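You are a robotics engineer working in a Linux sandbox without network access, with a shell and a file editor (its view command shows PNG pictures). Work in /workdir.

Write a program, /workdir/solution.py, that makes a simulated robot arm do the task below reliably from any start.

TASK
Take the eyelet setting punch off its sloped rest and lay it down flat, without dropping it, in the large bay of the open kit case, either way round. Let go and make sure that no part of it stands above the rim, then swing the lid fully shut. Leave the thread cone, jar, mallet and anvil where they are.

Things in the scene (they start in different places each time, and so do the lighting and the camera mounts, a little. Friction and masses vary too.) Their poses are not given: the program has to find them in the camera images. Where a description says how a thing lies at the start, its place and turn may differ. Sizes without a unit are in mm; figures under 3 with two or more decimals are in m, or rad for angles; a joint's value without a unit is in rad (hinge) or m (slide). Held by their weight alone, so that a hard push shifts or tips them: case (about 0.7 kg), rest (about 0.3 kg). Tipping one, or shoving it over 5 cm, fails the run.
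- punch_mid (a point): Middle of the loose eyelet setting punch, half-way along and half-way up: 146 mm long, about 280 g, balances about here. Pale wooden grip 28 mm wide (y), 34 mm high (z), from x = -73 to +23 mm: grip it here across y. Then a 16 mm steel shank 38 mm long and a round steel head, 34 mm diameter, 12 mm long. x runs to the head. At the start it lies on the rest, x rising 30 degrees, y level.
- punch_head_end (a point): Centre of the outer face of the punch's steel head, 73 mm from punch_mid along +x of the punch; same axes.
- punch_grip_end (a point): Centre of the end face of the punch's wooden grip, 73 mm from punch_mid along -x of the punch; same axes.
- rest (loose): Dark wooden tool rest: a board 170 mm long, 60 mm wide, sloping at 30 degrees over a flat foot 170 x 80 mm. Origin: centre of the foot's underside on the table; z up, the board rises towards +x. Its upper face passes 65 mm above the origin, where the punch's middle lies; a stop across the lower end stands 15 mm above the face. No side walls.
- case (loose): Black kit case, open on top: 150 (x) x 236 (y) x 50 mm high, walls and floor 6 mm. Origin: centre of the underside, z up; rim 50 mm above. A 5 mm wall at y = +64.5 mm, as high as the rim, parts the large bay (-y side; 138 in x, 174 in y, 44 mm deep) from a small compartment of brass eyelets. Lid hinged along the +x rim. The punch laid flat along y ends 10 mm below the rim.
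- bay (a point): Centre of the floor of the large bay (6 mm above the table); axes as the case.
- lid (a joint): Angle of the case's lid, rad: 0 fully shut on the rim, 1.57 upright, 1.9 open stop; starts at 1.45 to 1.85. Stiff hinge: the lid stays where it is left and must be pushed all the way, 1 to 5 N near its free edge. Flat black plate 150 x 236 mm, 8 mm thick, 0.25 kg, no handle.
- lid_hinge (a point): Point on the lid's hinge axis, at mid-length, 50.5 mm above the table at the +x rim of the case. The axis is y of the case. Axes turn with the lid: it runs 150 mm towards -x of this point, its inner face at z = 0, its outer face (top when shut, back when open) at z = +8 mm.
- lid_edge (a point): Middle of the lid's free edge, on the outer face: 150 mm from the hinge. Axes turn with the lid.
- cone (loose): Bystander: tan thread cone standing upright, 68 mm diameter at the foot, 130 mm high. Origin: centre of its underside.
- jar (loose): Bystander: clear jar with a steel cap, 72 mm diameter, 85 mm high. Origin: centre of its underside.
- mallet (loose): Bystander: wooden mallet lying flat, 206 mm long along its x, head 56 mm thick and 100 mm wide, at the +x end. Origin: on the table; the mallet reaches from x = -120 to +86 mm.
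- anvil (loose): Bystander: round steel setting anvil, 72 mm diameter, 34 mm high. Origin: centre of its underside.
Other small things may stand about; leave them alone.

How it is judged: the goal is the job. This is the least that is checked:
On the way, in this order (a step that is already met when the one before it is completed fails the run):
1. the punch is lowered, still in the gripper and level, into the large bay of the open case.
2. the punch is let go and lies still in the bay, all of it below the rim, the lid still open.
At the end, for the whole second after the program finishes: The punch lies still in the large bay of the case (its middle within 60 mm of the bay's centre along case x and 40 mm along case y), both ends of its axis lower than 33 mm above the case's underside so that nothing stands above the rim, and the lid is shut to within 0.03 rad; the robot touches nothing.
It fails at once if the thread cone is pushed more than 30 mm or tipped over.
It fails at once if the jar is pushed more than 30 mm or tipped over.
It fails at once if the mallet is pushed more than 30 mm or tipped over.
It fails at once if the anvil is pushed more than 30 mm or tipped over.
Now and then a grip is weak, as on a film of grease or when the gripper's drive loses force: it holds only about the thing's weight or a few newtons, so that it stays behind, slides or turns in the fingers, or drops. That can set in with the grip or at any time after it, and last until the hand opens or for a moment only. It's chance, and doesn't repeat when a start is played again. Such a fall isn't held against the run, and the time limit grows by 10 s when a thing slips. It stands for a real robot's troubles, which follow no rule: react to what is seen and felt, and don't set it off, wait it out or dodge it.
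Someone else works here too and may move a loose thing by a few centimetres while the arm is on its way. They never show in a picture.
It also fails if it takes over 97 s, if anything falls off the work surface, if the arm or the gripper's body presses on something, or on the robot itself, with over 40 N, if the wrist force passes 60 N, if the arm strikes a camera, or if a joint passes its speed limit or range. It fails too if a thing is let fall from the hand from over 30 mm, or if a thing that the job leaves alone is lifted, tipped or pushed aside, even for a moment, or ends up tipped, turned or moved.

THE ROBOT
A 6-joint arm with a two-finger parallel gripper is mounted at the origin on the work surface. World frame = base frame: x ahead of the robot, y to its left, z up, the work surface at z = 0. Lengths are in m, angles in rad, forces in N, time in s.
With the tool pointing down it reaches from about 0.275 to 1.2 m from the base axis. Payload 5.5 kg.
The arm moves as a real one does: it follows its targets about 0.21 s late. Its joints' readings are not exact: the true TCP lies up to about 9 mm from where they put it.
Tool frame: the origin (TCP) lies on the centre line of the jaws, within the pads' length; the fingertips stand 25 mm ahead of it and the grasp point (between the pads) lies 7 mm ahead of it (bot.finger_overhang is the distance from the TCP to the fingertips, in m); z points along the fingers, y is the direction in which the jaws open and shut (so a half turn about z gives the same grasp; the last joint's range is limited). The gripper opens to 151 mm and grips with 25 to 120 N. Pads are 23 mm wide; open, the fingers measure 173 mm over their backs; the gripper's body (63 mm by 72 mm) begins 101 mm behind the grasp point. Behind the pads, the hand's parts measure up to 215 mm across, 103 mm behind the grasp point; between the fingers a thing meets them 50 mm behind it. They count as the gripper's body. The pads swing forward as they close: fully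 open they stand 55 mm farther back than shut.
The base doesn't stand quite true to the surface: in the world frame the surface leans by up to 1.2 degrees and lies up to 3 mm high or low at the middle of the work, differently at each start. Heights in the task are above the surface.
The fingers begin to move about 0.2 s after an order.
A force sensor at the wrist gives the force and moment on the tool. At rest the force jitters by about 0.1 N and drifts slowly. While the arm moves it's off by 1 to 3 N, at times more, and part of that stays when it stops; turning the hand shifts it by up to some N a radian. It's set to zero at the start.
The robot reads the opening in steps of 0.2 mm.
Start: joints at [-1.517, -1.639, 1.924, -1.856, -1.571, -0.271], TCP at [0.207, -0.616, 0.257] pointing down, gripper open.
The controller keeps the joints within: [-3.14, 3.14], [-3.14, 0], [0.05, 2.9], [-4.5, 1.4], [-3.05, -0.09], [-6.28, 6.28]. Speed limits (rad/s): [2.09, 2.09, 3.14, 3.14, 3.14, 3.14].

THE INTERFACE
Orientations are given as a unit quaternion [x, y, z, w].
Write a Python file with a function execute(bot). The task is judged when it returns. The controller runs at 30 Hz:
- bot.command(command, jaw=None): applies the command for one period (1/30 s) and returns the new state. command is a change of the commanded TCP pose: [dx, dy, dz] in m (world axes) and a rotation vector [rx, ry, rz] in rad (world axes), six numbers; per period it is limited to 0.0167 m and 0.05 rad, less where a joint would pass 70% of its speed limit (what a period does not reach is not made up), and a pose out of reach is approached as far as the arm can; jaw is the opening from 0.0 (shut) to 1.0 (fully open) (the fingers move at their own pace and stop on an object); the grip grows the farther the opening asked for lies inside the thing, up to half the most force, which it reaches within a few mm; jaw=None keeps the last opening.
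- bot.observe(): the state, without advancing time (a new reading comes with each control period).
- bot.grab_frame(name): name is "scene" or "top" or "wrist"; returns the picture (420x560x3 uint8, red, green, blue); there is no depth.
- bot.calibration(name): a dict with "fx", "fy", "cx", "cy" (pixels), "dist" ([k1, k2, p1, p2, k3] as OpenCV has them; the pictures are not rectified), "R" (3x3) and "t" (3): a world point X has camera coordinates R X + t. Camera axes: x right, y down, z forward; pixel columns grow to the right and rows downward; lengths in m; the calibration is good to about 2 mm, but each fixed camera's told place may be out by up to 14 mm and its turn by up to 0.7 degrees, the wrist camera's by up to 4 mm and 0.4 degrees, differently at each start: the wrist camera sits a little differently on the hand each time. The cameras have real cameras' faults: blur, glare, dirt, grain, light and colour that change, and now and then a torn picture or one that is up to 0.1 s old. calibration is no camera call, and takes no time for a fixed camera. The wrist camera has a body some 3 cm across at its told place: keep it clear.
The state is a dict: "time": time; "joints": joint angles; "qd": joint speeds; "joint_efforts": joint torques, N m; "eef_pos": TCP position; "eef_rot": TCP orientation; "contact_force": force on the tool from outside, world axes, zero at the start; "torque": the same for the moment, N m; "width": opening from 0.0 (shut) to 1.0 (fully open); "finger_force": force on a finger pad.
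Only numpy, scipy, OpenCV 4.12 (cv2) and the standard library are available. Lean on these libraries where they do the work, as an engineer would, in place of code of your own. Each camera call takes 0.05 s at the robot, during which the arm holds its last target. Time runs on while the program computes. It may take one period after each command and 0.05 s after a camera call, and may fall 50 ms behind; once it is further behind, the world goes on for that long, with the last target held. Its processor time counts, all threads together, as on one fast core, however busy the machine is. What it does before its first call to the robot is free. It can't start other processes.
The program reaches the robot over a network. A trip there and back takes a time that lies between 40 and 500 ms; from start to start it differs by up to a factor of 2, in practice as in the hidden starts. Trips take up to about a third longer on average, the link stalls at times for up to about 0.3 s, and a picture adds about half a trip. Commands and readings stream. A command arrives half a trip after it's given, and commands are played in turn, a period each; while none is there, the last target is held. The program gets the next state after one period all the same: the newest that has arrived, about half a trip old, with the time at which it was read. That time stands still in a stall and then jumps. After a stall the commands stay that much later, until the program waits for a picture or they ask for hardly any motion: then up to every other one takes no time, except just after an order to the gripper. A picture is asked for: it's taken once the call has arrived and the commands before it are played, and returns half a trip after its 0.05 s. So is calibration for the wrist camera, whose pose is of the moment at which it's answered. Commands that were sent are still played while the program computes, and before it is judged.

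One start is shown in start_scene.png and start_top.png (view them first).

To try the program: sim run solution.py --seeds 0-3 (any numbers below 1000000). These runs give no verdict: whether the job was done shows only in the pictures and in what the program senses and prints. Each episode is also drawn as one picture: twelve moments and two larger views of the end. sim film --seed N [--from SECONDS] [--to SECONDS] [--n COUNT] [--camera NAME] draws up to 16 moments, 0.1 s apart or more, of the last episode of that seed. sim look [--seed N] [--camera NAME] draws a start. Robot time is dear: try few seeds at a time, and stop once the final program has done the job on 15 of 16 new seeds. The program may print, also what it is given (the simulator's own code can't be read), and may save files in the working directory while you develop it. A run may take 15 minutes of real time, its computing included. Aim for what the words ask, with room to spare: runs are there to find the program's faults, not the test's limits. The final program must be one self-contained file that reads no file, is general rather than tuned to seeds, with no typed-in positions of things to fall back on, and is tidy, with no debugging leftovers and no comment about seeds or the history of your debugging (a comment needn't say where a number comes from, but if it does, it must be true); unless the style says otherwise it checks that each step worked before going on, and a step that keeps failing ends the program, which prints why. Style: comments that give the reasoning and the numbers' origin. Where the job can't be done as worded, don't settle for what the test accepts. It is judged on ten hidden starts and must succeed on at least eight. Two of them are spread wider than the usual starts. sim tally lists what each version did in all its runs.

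View /workdir/start_scene.png

View /workdir/start_top.png

```bash
cd /workdir; ls -la; sim --help; sim run --help; sim look --help; sim film --help; nproc; python3 -c "import cv2,scipy,numpy;print(cv2.__version__,scipy.__version__,numpy.__version__)"
```

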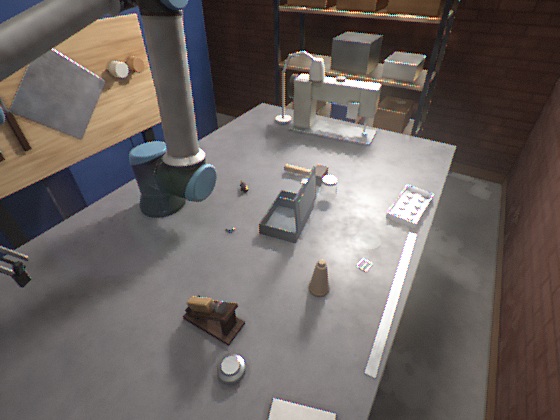

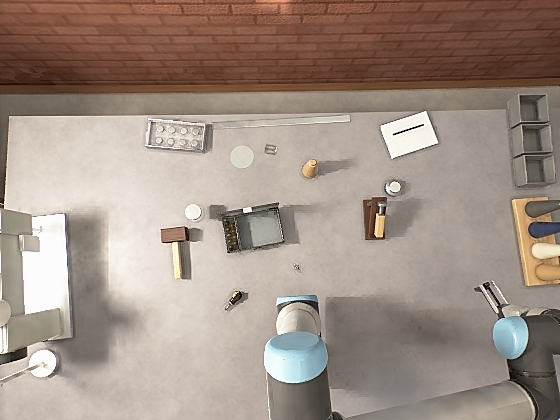

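```text
total 668
drwxr-xr-x  3 agent agent   4096 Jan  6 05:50 .
drwxr-xr-x 23 root  root    4096 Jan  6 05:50 ..
drwxr-xr-x  2 agent agent   4096 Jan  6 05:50 pics
-rw-r--r--  1 agent agent 370702 Jan  1  1970 start_scene.png
-rw-r--r--  1 agent agent 296533 Jan  1  1970 start_top.png
usage: sim [-h] {run,look,film,tally} ...

positional arguments:
  {run,look,film,tally}

options:
  -h, --help            show this help message and exit
usage: sim run [-h] [--seeds SEEDS] [--film] program

positional arguments:
  program

options:
  -h, --help     show this help message and exit
  --seeds SEEDS
  --film
usage: sim look [-h] [--seed SEED] [--camera CAMERA]

options:
  -h, --help       show this help message and exit
  --seed SEED
  --camera CAMERA
usage: sim film [-h] [--seed SEED] [--from START] [--to STOP] [--n N]
                [--camera CAMERA]

options:
  -h, --help       show this help message and exit
  --seed SEED
  --from START
  --to STOP
  --n N
  --camera CAMERA
4
4.12.0 1.16.1 2.3.5
```

```bash
cd /workdir; for s in 0 1 2 3 4 5; do sim look --seed $s --camera top; done; sim look --seed 0 --camera wrist; sim look --seed 0; ls pics; sim tally
```

```text
picture: /workdir/pics/look_1.png
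picture: /workdir/pics/look_2.png
picture: /workdir/pics/look_3.png
picture: /workdir/pics/look_4.png
picture: /workdir/pics/look_5.png
picture: /workdir/pics/look_6.png
picture: /workdir/pics/look_7.png
picture: /workdir/pics/look_8.png
look_1.png
look_2.png
look_3.png
look_4.png
look_5.png
look_6.png
look_7.png
look_8.png
no runs yet
```

```bash
cd /workdir; python3 -c "
import cv2,numpy as np
im=[cv2.imread(f'pics/look_{i}.png') for i in range(1,9)]
print([i.shape for i in im])
im=[cv2.resize(i,(840,630)) for i in im]
cv2.imwrite('m1.png',np.vstack([np.hstack(im[0:2]),np.hstack(im[2:4])]))
cv2.imwrite('m2.png',np.vstack([np.hstack(im[4:6]),np.hstack(im[6:8])]))
"
```

View /workdir/m1.png

View /workdir/m2.png

```text
[(420, 560, 3), (420, 560, 3), (420, 560, 3), (420, 560, 3), (420, 560, 3), (420, 560, 3), (420, 560, 3), (420, 560, 3)]
```

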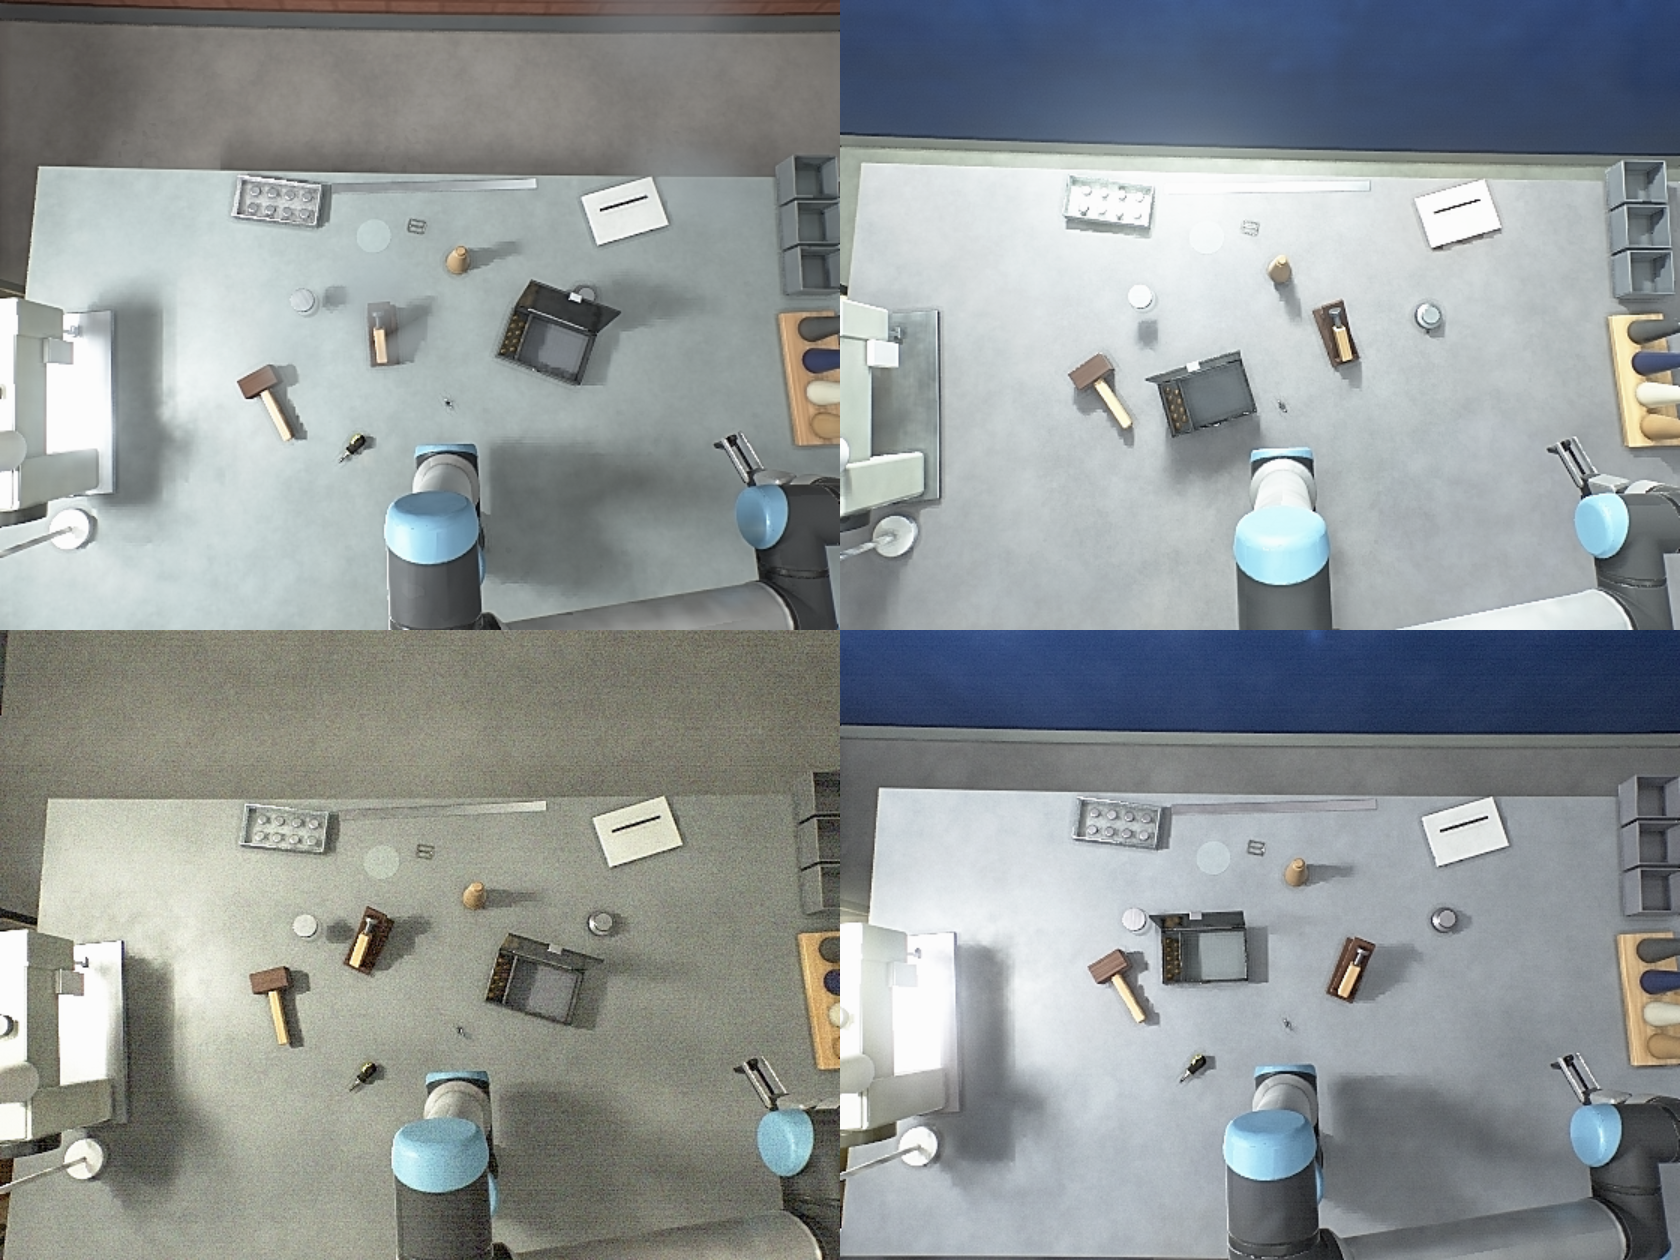

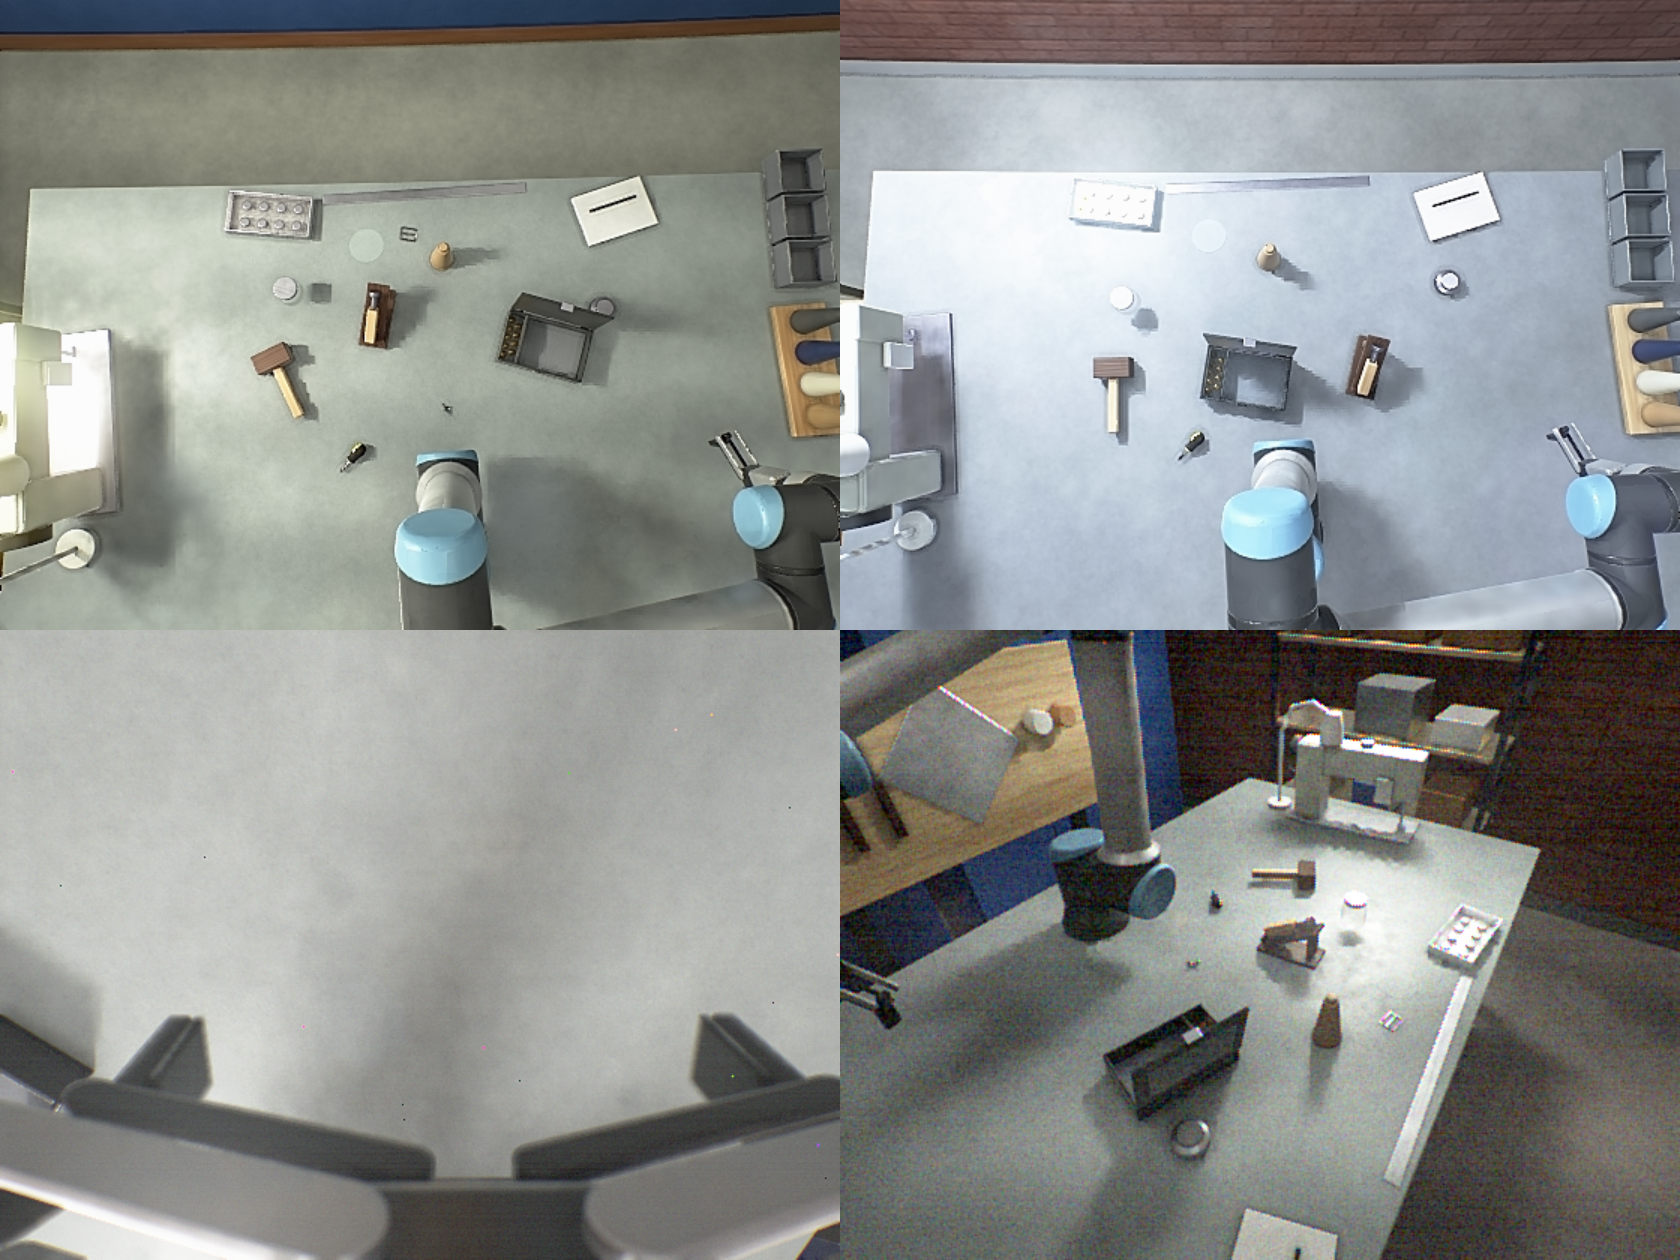

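```bash
mkdir -p /workdir/dev/data; cd /workdir; cat > dev/probe.py <<'E'
import numpy as np, pickle, time, os
from scipy.spatial.transform import Rotation as Ro
def execute(bot):
    np.set_printoptions(precision=4,suppress=True)
    s=bot.observe(); print(s, bot.finger_overhang, [a for a in dir(bot) if a[0]!='_'])
    log=[];fr=[]
    def snap(n):
        im=bot.grab_frame(n); c=bot.calibration(n); fr.append((n,im,c,bot.observe())); 
        return c
    for n in('top','scene','wrist'):
        c=snap(n); print(n,c,bot.observe()['time'])
    P=np.array(s['eef_pos']);R=Ro.from_quat(s['eef_rot'])
    print(R.as_matrix())
    Rc=np.array(c['R']);C=-Rc.T@np.array(c['t'])
    print('cam in tool',R.inv().apply(C-P),R.as_matrix().T@Rc.T)
    def go(p,r,T,jaw=None):
        nonlocal P,R
        n=int(T*30);d=np.array(p)-P;w=(r*R.inv()).as_rotvec()
        u=np.linspace(0,1,n+1);u=u*u*(3-2*u)
        for k in np.diff(u): log.append(bot.command(np.r_[d*k,w*k],jaw))
        P=np.array(p);R=r
        for i in range(20): log.append(bot.command(np.zeros(6)))
        s=log[-1];print(s['time'],np.array(s['eef_pos'])-P,(Ro.from_quat(s['eef_rot'])*R.inv()).as_rotvec(),s['width'],s['contact_force'],s['joints'])
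    R0=R
    go(P+[0,0,.1],R,1,0.5);snap('wrist');snap('scene');snap('top')
    go([.55,-.3,.38],R,2.5,0.3);snap('wrist');snap('scene');snap('top')
    go([.55,0.1,.38],R,2.5,0.185);snap('wrist');snap('scene');snap('top')
    go([.55,0.1,.38],R,1,0.0);snap('wrist');snap('scene');snap('top')
    pickle.dump((fr,log),open('/workdir/dev/data/probe.pkl','wb'))
E
time sim run dev/probe.py --seeds 0
```

```text
seed 0: ran (16.58 s)
  peaks (forces smoothed over 0.04 s; joint_speed as a share of its limit): {'wrist_N': 0.74, 'joint_speed': 0.22}
  printed:
    {'time': 0.0, 'joints': array([-1.517 , -1.6387,  1.9242, -1.8563, -1.5708, -0.271 ]), 'qd': array([ 0.0013, -0.0007, -0.0019, -0.0016, -0.0012, -0.0002]), 'joint_efforts': array([ -0.3506, -39.6955, -47.2111,  -4.5495,  -0.0264,   0.0113]), 'eef_pos': array([ 0.2074, -0.616 ,  0.257 ]), 'eef_rot': array([ 0.8121, -0.5835, -0.    ,  0.    ]), 'contact_force': array([0., 0., 0.]), 'torque': array([-0.    , -0.0007,  0.0004]), 'finger_force': 0.0, 'width': 1.000371352785146} 0.025 ['PlanningError', 'calibration', 'command', 'finger_overhang', 'grab_frame', 'observe']
    top {'fx': 354.90000000000003, 'fy': 354.90000000000003, 'cx': 281.5125, 'cy': 221.6625, 'dist': array([0.028, 0.   , 0.   , 0.   , 0.   ]), 'R': array([[ 0.0053, -0.9999, -0.0115],
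           [-0.993 , -0.0039, -0.1182],
           [ 0.1182,  0.0121, -0.9929]]), 't': array([0.0733, 0.5564, 1.4486])} 0.2083
    scene {'fx': 320.55625000000003, 'fy': 320.6525, 'cx': 281.67, 'cy': 203.83875, 'dist': array([-0.0326,  0.0369, -0.0002, -0.0002, -0.0128]), 'R': array([[ 0.8435,  0.5371,  0.009 ],
           [ 0.3332, -0.5099, -0.7931],
           [-0.4214,  0.6719, -0.609 ]]), 't': array([-0.4877, -0.0271,  1.4194])} 0.55
    wrist {'fx': 404.8625, 'fy': 404.82750000000004, 'cx': 278.45, 'cy': 211.50375, 'dist': array([ 0.009 , -0.0568,  0.0005, -0.0011,  0.0379]), 'R': array([[-0.9481, -0.3179, -0.0005],
           [-0.2999,  0.894 ,  0.3329],
           [-0.1054,  0.3158, -0.943 ]]), 't': array([0.0103, 0.5465, 0.675 ])} 1.025
    [[ 0.3191 -0.9477 -0.    ]
     [-0.9477 -0.3191  0.    ]
     [-0.      0.     -1.    ]]
    cam in tool [ 0.0901 -0.0091 -0.1975] [[-0.0013 -0.943  -0.3329]
     [ 1.     -0.001  -0.0009]
     [ 0.0005 -0.3329  0.943 ]]
    2.7 [ 0.     -0.     -0.0002] [-0.0001 -0.     -0.    ] 0.500185676392573 [ 0.0545  0.1654 -0.4536] [-1.517  -1.6715  1.7755 -1.6749 -1.5708 -0.271 ]
    7.0167 [-0.0001 -0.0001 -0.    ] [-0. -0.  0.] 0.3006896551724138 [-0.3818  0.2817 -0.1971] [-0.7811 -1.7153  1.7728 -1.6284 -1.5708  0.4649]
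    11.3083 [-0.     -0.0002 -0.    ] [-0.  0.  0.] 0.18503978779840852 [-0.3617 -0.1178 -0.3904] [-0.137  -1.834   1.8658 -1.6025 -1.5708  1.109 ]
    14.0833 [ 0. -0.  0.] [-0. -0. -0.] -0.0 [-0.3032 -0.0536 -0.3388] [-0.1367 -1.834   1.8657 -1.6026 -1.5708  1.1093]
seed 0 drawn, picture: /workdir/pics/film_1_0.png
1 run

real	0m25.006s
user	0m0.040s
sys	0m0.014s
```

```bash
cd /workdir; python3 -c "
import cv2,numpy as np,pickle
fr,log=pickle.load(open('dev/data/probe.pkl','rb'))
w=[f[1][...,::-1] for f in fr if f[0]=='wrist'][1:]
w=[cv2.resize(i,(840,630)) for i in w]
cv2.imwrite('m1.png',np.vstack([np.hstack(w[0:2]),np.hstack(w[2:4])]))
for s in log[:52]: print(round(s['time'],3),s['eef_pos'].round(4),round(s['width'],3),s['contact_force'].round(1))
"
```

View /workdir/m1.png

View /workdir/pics/film_1_0.png

```text
1.083 [ 0.2074 -0.616   0.257 ] 1.0 [-0.   0.  -0.1]
1.1 [ 0.2074 -0.616   0.257 ] 1.0 [-0.   0.  -0.1]
1.125 [ 0.2074 -0.616   0.257 ] 1.0 [-0.1  0.  -0.1]
1.158 [ 0.2074 -0.616   0.257 ] 1.0 [-0.  -0.1 -0.1]
1.192 [ 0.2074 -0.616   0.257 ] 1.0 [-0.1 -0.  -0. ]
1.242 [ 0.2074 -0.616   0.257 ] 1.0 [-0.   0.1 -0.1]
1.283 [ 0.2074 -0.616   0.257 ] 1.0 [ 0.  -0.  -0.1]
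1.317 [ 0.2074 -0.616   0.257 ] 1.0 [-0.1  0.  -0.2]
1.35 [ 0.2074 -0.616   0.2571] 1.0 [-0.  -0.1 -0.2]
1.358 [ 0.2074 -0.616   0.2571] 1.0 [-0.1  0.1 -0.3]
1.392 [ 0.2074 -0.616   0.2573] 1.0 [-0.1  0.2 -0.5]
1.433 [ 0.2074 -0.6159  0.2578] 0.986 [ 0.  -0.  -0.6]
1.475 [ 0.2074 -0.6159  0.2588] 0.958 [-0.   0.1 -0.8]
1.508 [ 0.2074 -0.6159  0.26  ] 0.934 [ 0.2  0.3 -1.1]
1.533 [ 0.2074 -0.6159  0.2612] 0.914 [-0.4  0.3 -1. ]
1.583 [ 0.2074 -0.6159  0.2642] 0.867 [-0.1  0.4 -0.8]
1.617 [ 0.2074 -0.6159  0.2668] 0.833 [-0.1  0.4 -0.7]
1.625 [ 0.2074 -0.6159  0.2674] 0.824 [ 0.1  0.5 -0.6]
1.658 [ 0.2074 -0.6159  0.2705] 0.788 [ 0.3  0.3 -0.9]
1.708 [ 0.2074 -0.616   0.2756] 0.727 [ 0.   0.2 -0.9]
1.725 [ 0.2074 -0.616   0.2775] 0.707 [ 0.1  0.5 -1. ]
1.758 [ 0.2074 -0.616   0.2814] 0.664 [-0.1  0.4 -1.3]
1.8 [ 0.2074 -0.6161  0.2867] 0.606 [-0.3  0.2 -0.7]
1.842 [ 0.2074 -0.6161  0.2922] 0.552 [-0.1  0.1 -1. ]
1.875 [ 0.2074 -0.6162  0.2968] 0.516 [ 0.1  0.1 -0.8]
1.908 [ 0.2074 -0.6162  0.3015] 0.502 [ 0.2 -0.1 -0.4]
1.933 [ 0.2074 -0.6162  0.3051] 0.5 [ 0.4  0.2 -0.1]
1.942 [ 0.2074 -0.6162  0.3063] 0.5 [ 0.5  0.2 -0.5]
1.975 [ 0.2074 -0.6162  0.311 ] 0.5 [-0.  -0.1 -0.2]
2.042 [ 0.2074 -0.6163  0.3204] 0.5 [ 0.3  0.3 -0.4]
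2.058 [ 0.2074 -0.6163  0.3227] 0.5 [-0.   0.1 -0.1]
2.092 [ 0.2074 -0.6163  0.3271] 0.5 [-0.2  0.2 -0.2]
2.142 [ 0.2074 -0.6163  0.3334] 0.5 [-0.4  0.6 -0. ]
2.142 [ 0.2074 -0.6163  0.3334] 0.5 [-0.4  0.6 -0. ]
2.175 [ 0.2074 -0.6163  0.3373] 0.5 [-0.5  0.2  0.1]
2.242 [ 0.2074 -0.6163  0.3441] 0.5 [-0.1 -0.1  0.5]
2.283 [ 0.2074 -0.6163  0.3476] 0.5 [-0.1  0.6  0.6]
2.3 [ 0.2074 -0.6163  0.3488] 0.5 [-0.3  0.6  0.7]
2.325 [ 0.2074 -0.6163  0.3504] 0.5 [-0.1  0.3  0.6]
2.358 [ 0.2074 -0.6163  0.3522] 0.5 [-0.2  0.2  0. ]
2.408 [ 0.2074 -0.6162  0.354 ] 0.5 [-0.   0.1 -0.1]
2.442 [ 0.2074 -0.6162  0.3548] 0.5 [-0.2  0.3 -0.2]
2.467 [ 0.2074 -0.6162  0.3553] 0.5 [-0.1  0.2 -0. ]
2.5 [ 0.2074 -0.6162  0.3558] 0.5 [-0.2  0.1 -0.3]
2.542 [ 0.2074 -0.6161  0.3562] 0.5 [-0.3  0.  -0.3]
2.575 [ 0.2074 -0.6161  0.3564] 0.5 [-0.  -0.  -0.3]
2.608 [ 0.2074 -0.6161  0.3566] 0.5 [ 0.1  0.  -0.4]
2.65 [ 0.2074 -0.6161  0.3567] 0.5 [ 0.2  0.1 -0.4]
2.667 [ 0.2074 -0.6161  0.3568] 0.5 [ 0.   0.1 -0.4]
2.7 [ 0.2074 -0.6161  0.3568] 0.5 [ 0.1  0.2 -0.5]
3.9 [ 0.2074 -0.616   0.357 ] 0.5 [ 0.1  0.  -0.4]
3.925 [ 0.2074 -0.616   0.357 ] 0.5 [ 0.   0.1 -0.4]
```

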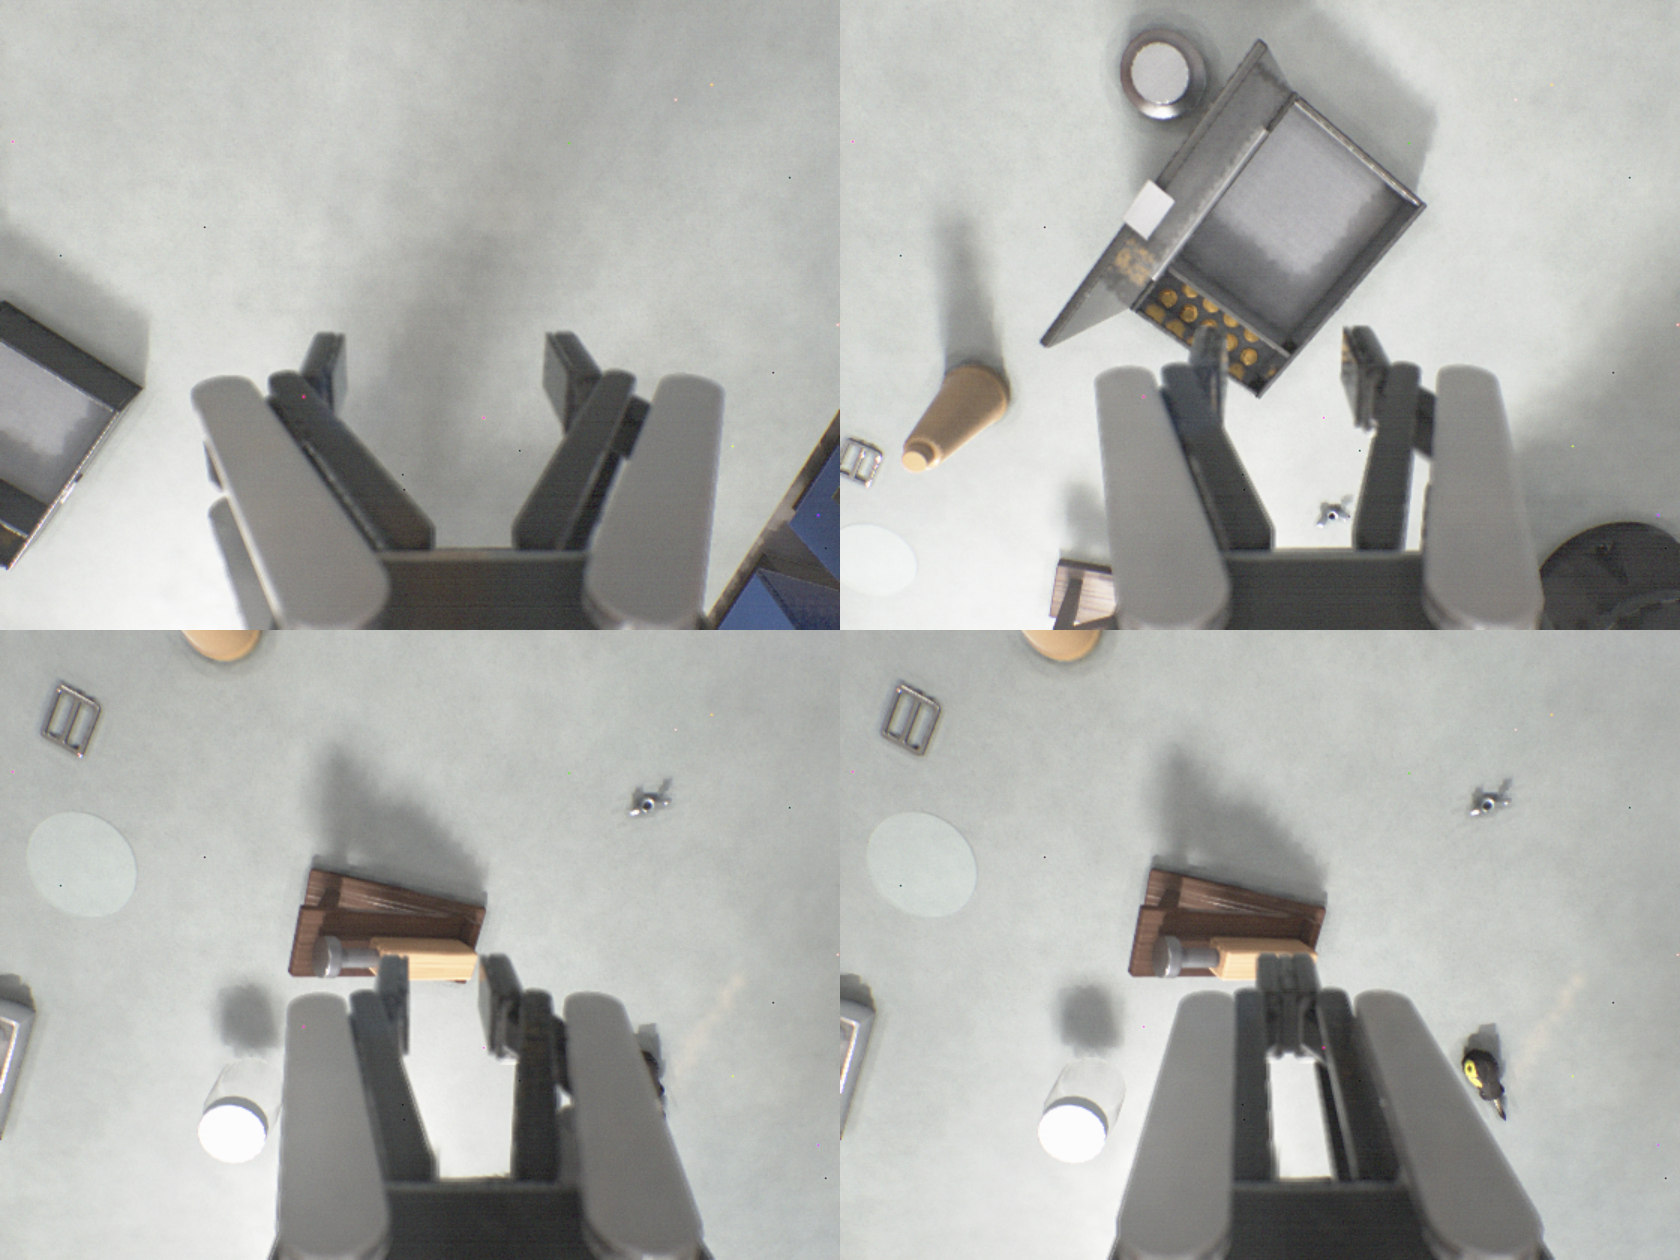

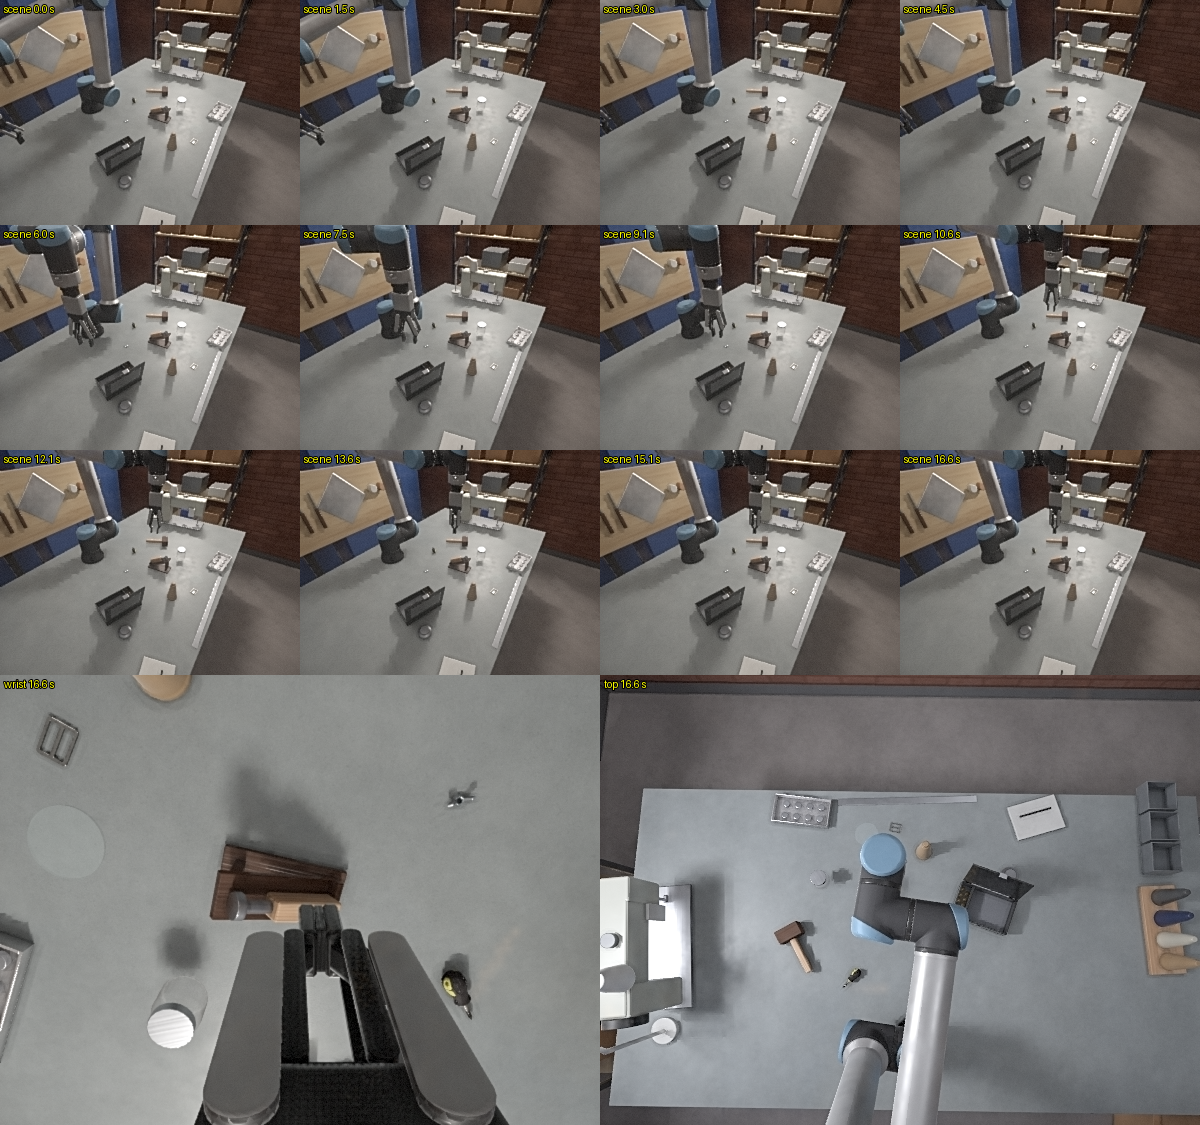

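```bash
cd /workdir; mkdir -p dev/top; for s in 0 1 2 3 4 5; do cp pics/look_$((s+1)).png dev/top/$s.png; done; time for s in $(seq 6 35); do f=$(sim look --seed $s --camera top | awk '{print $2}'); cp $f dev/top/$s.png; done; python3 -c "
import cv2,numpy as np
im=[cv2.resize(cv2.imread(f'dev/top/{i}.png')[130:320,130:450],None,fx=1.2,fy=1.2) for i in range(6,36)]
cv2.imwrite('m1.png',np.vstack([np.hstack(im[i:i+5]) for i in range(0,30,5)]))
"
```

View /workdir/m1.png

```text

real	1m50.971s
user	0m1.419s
sys	0m0.389s
```

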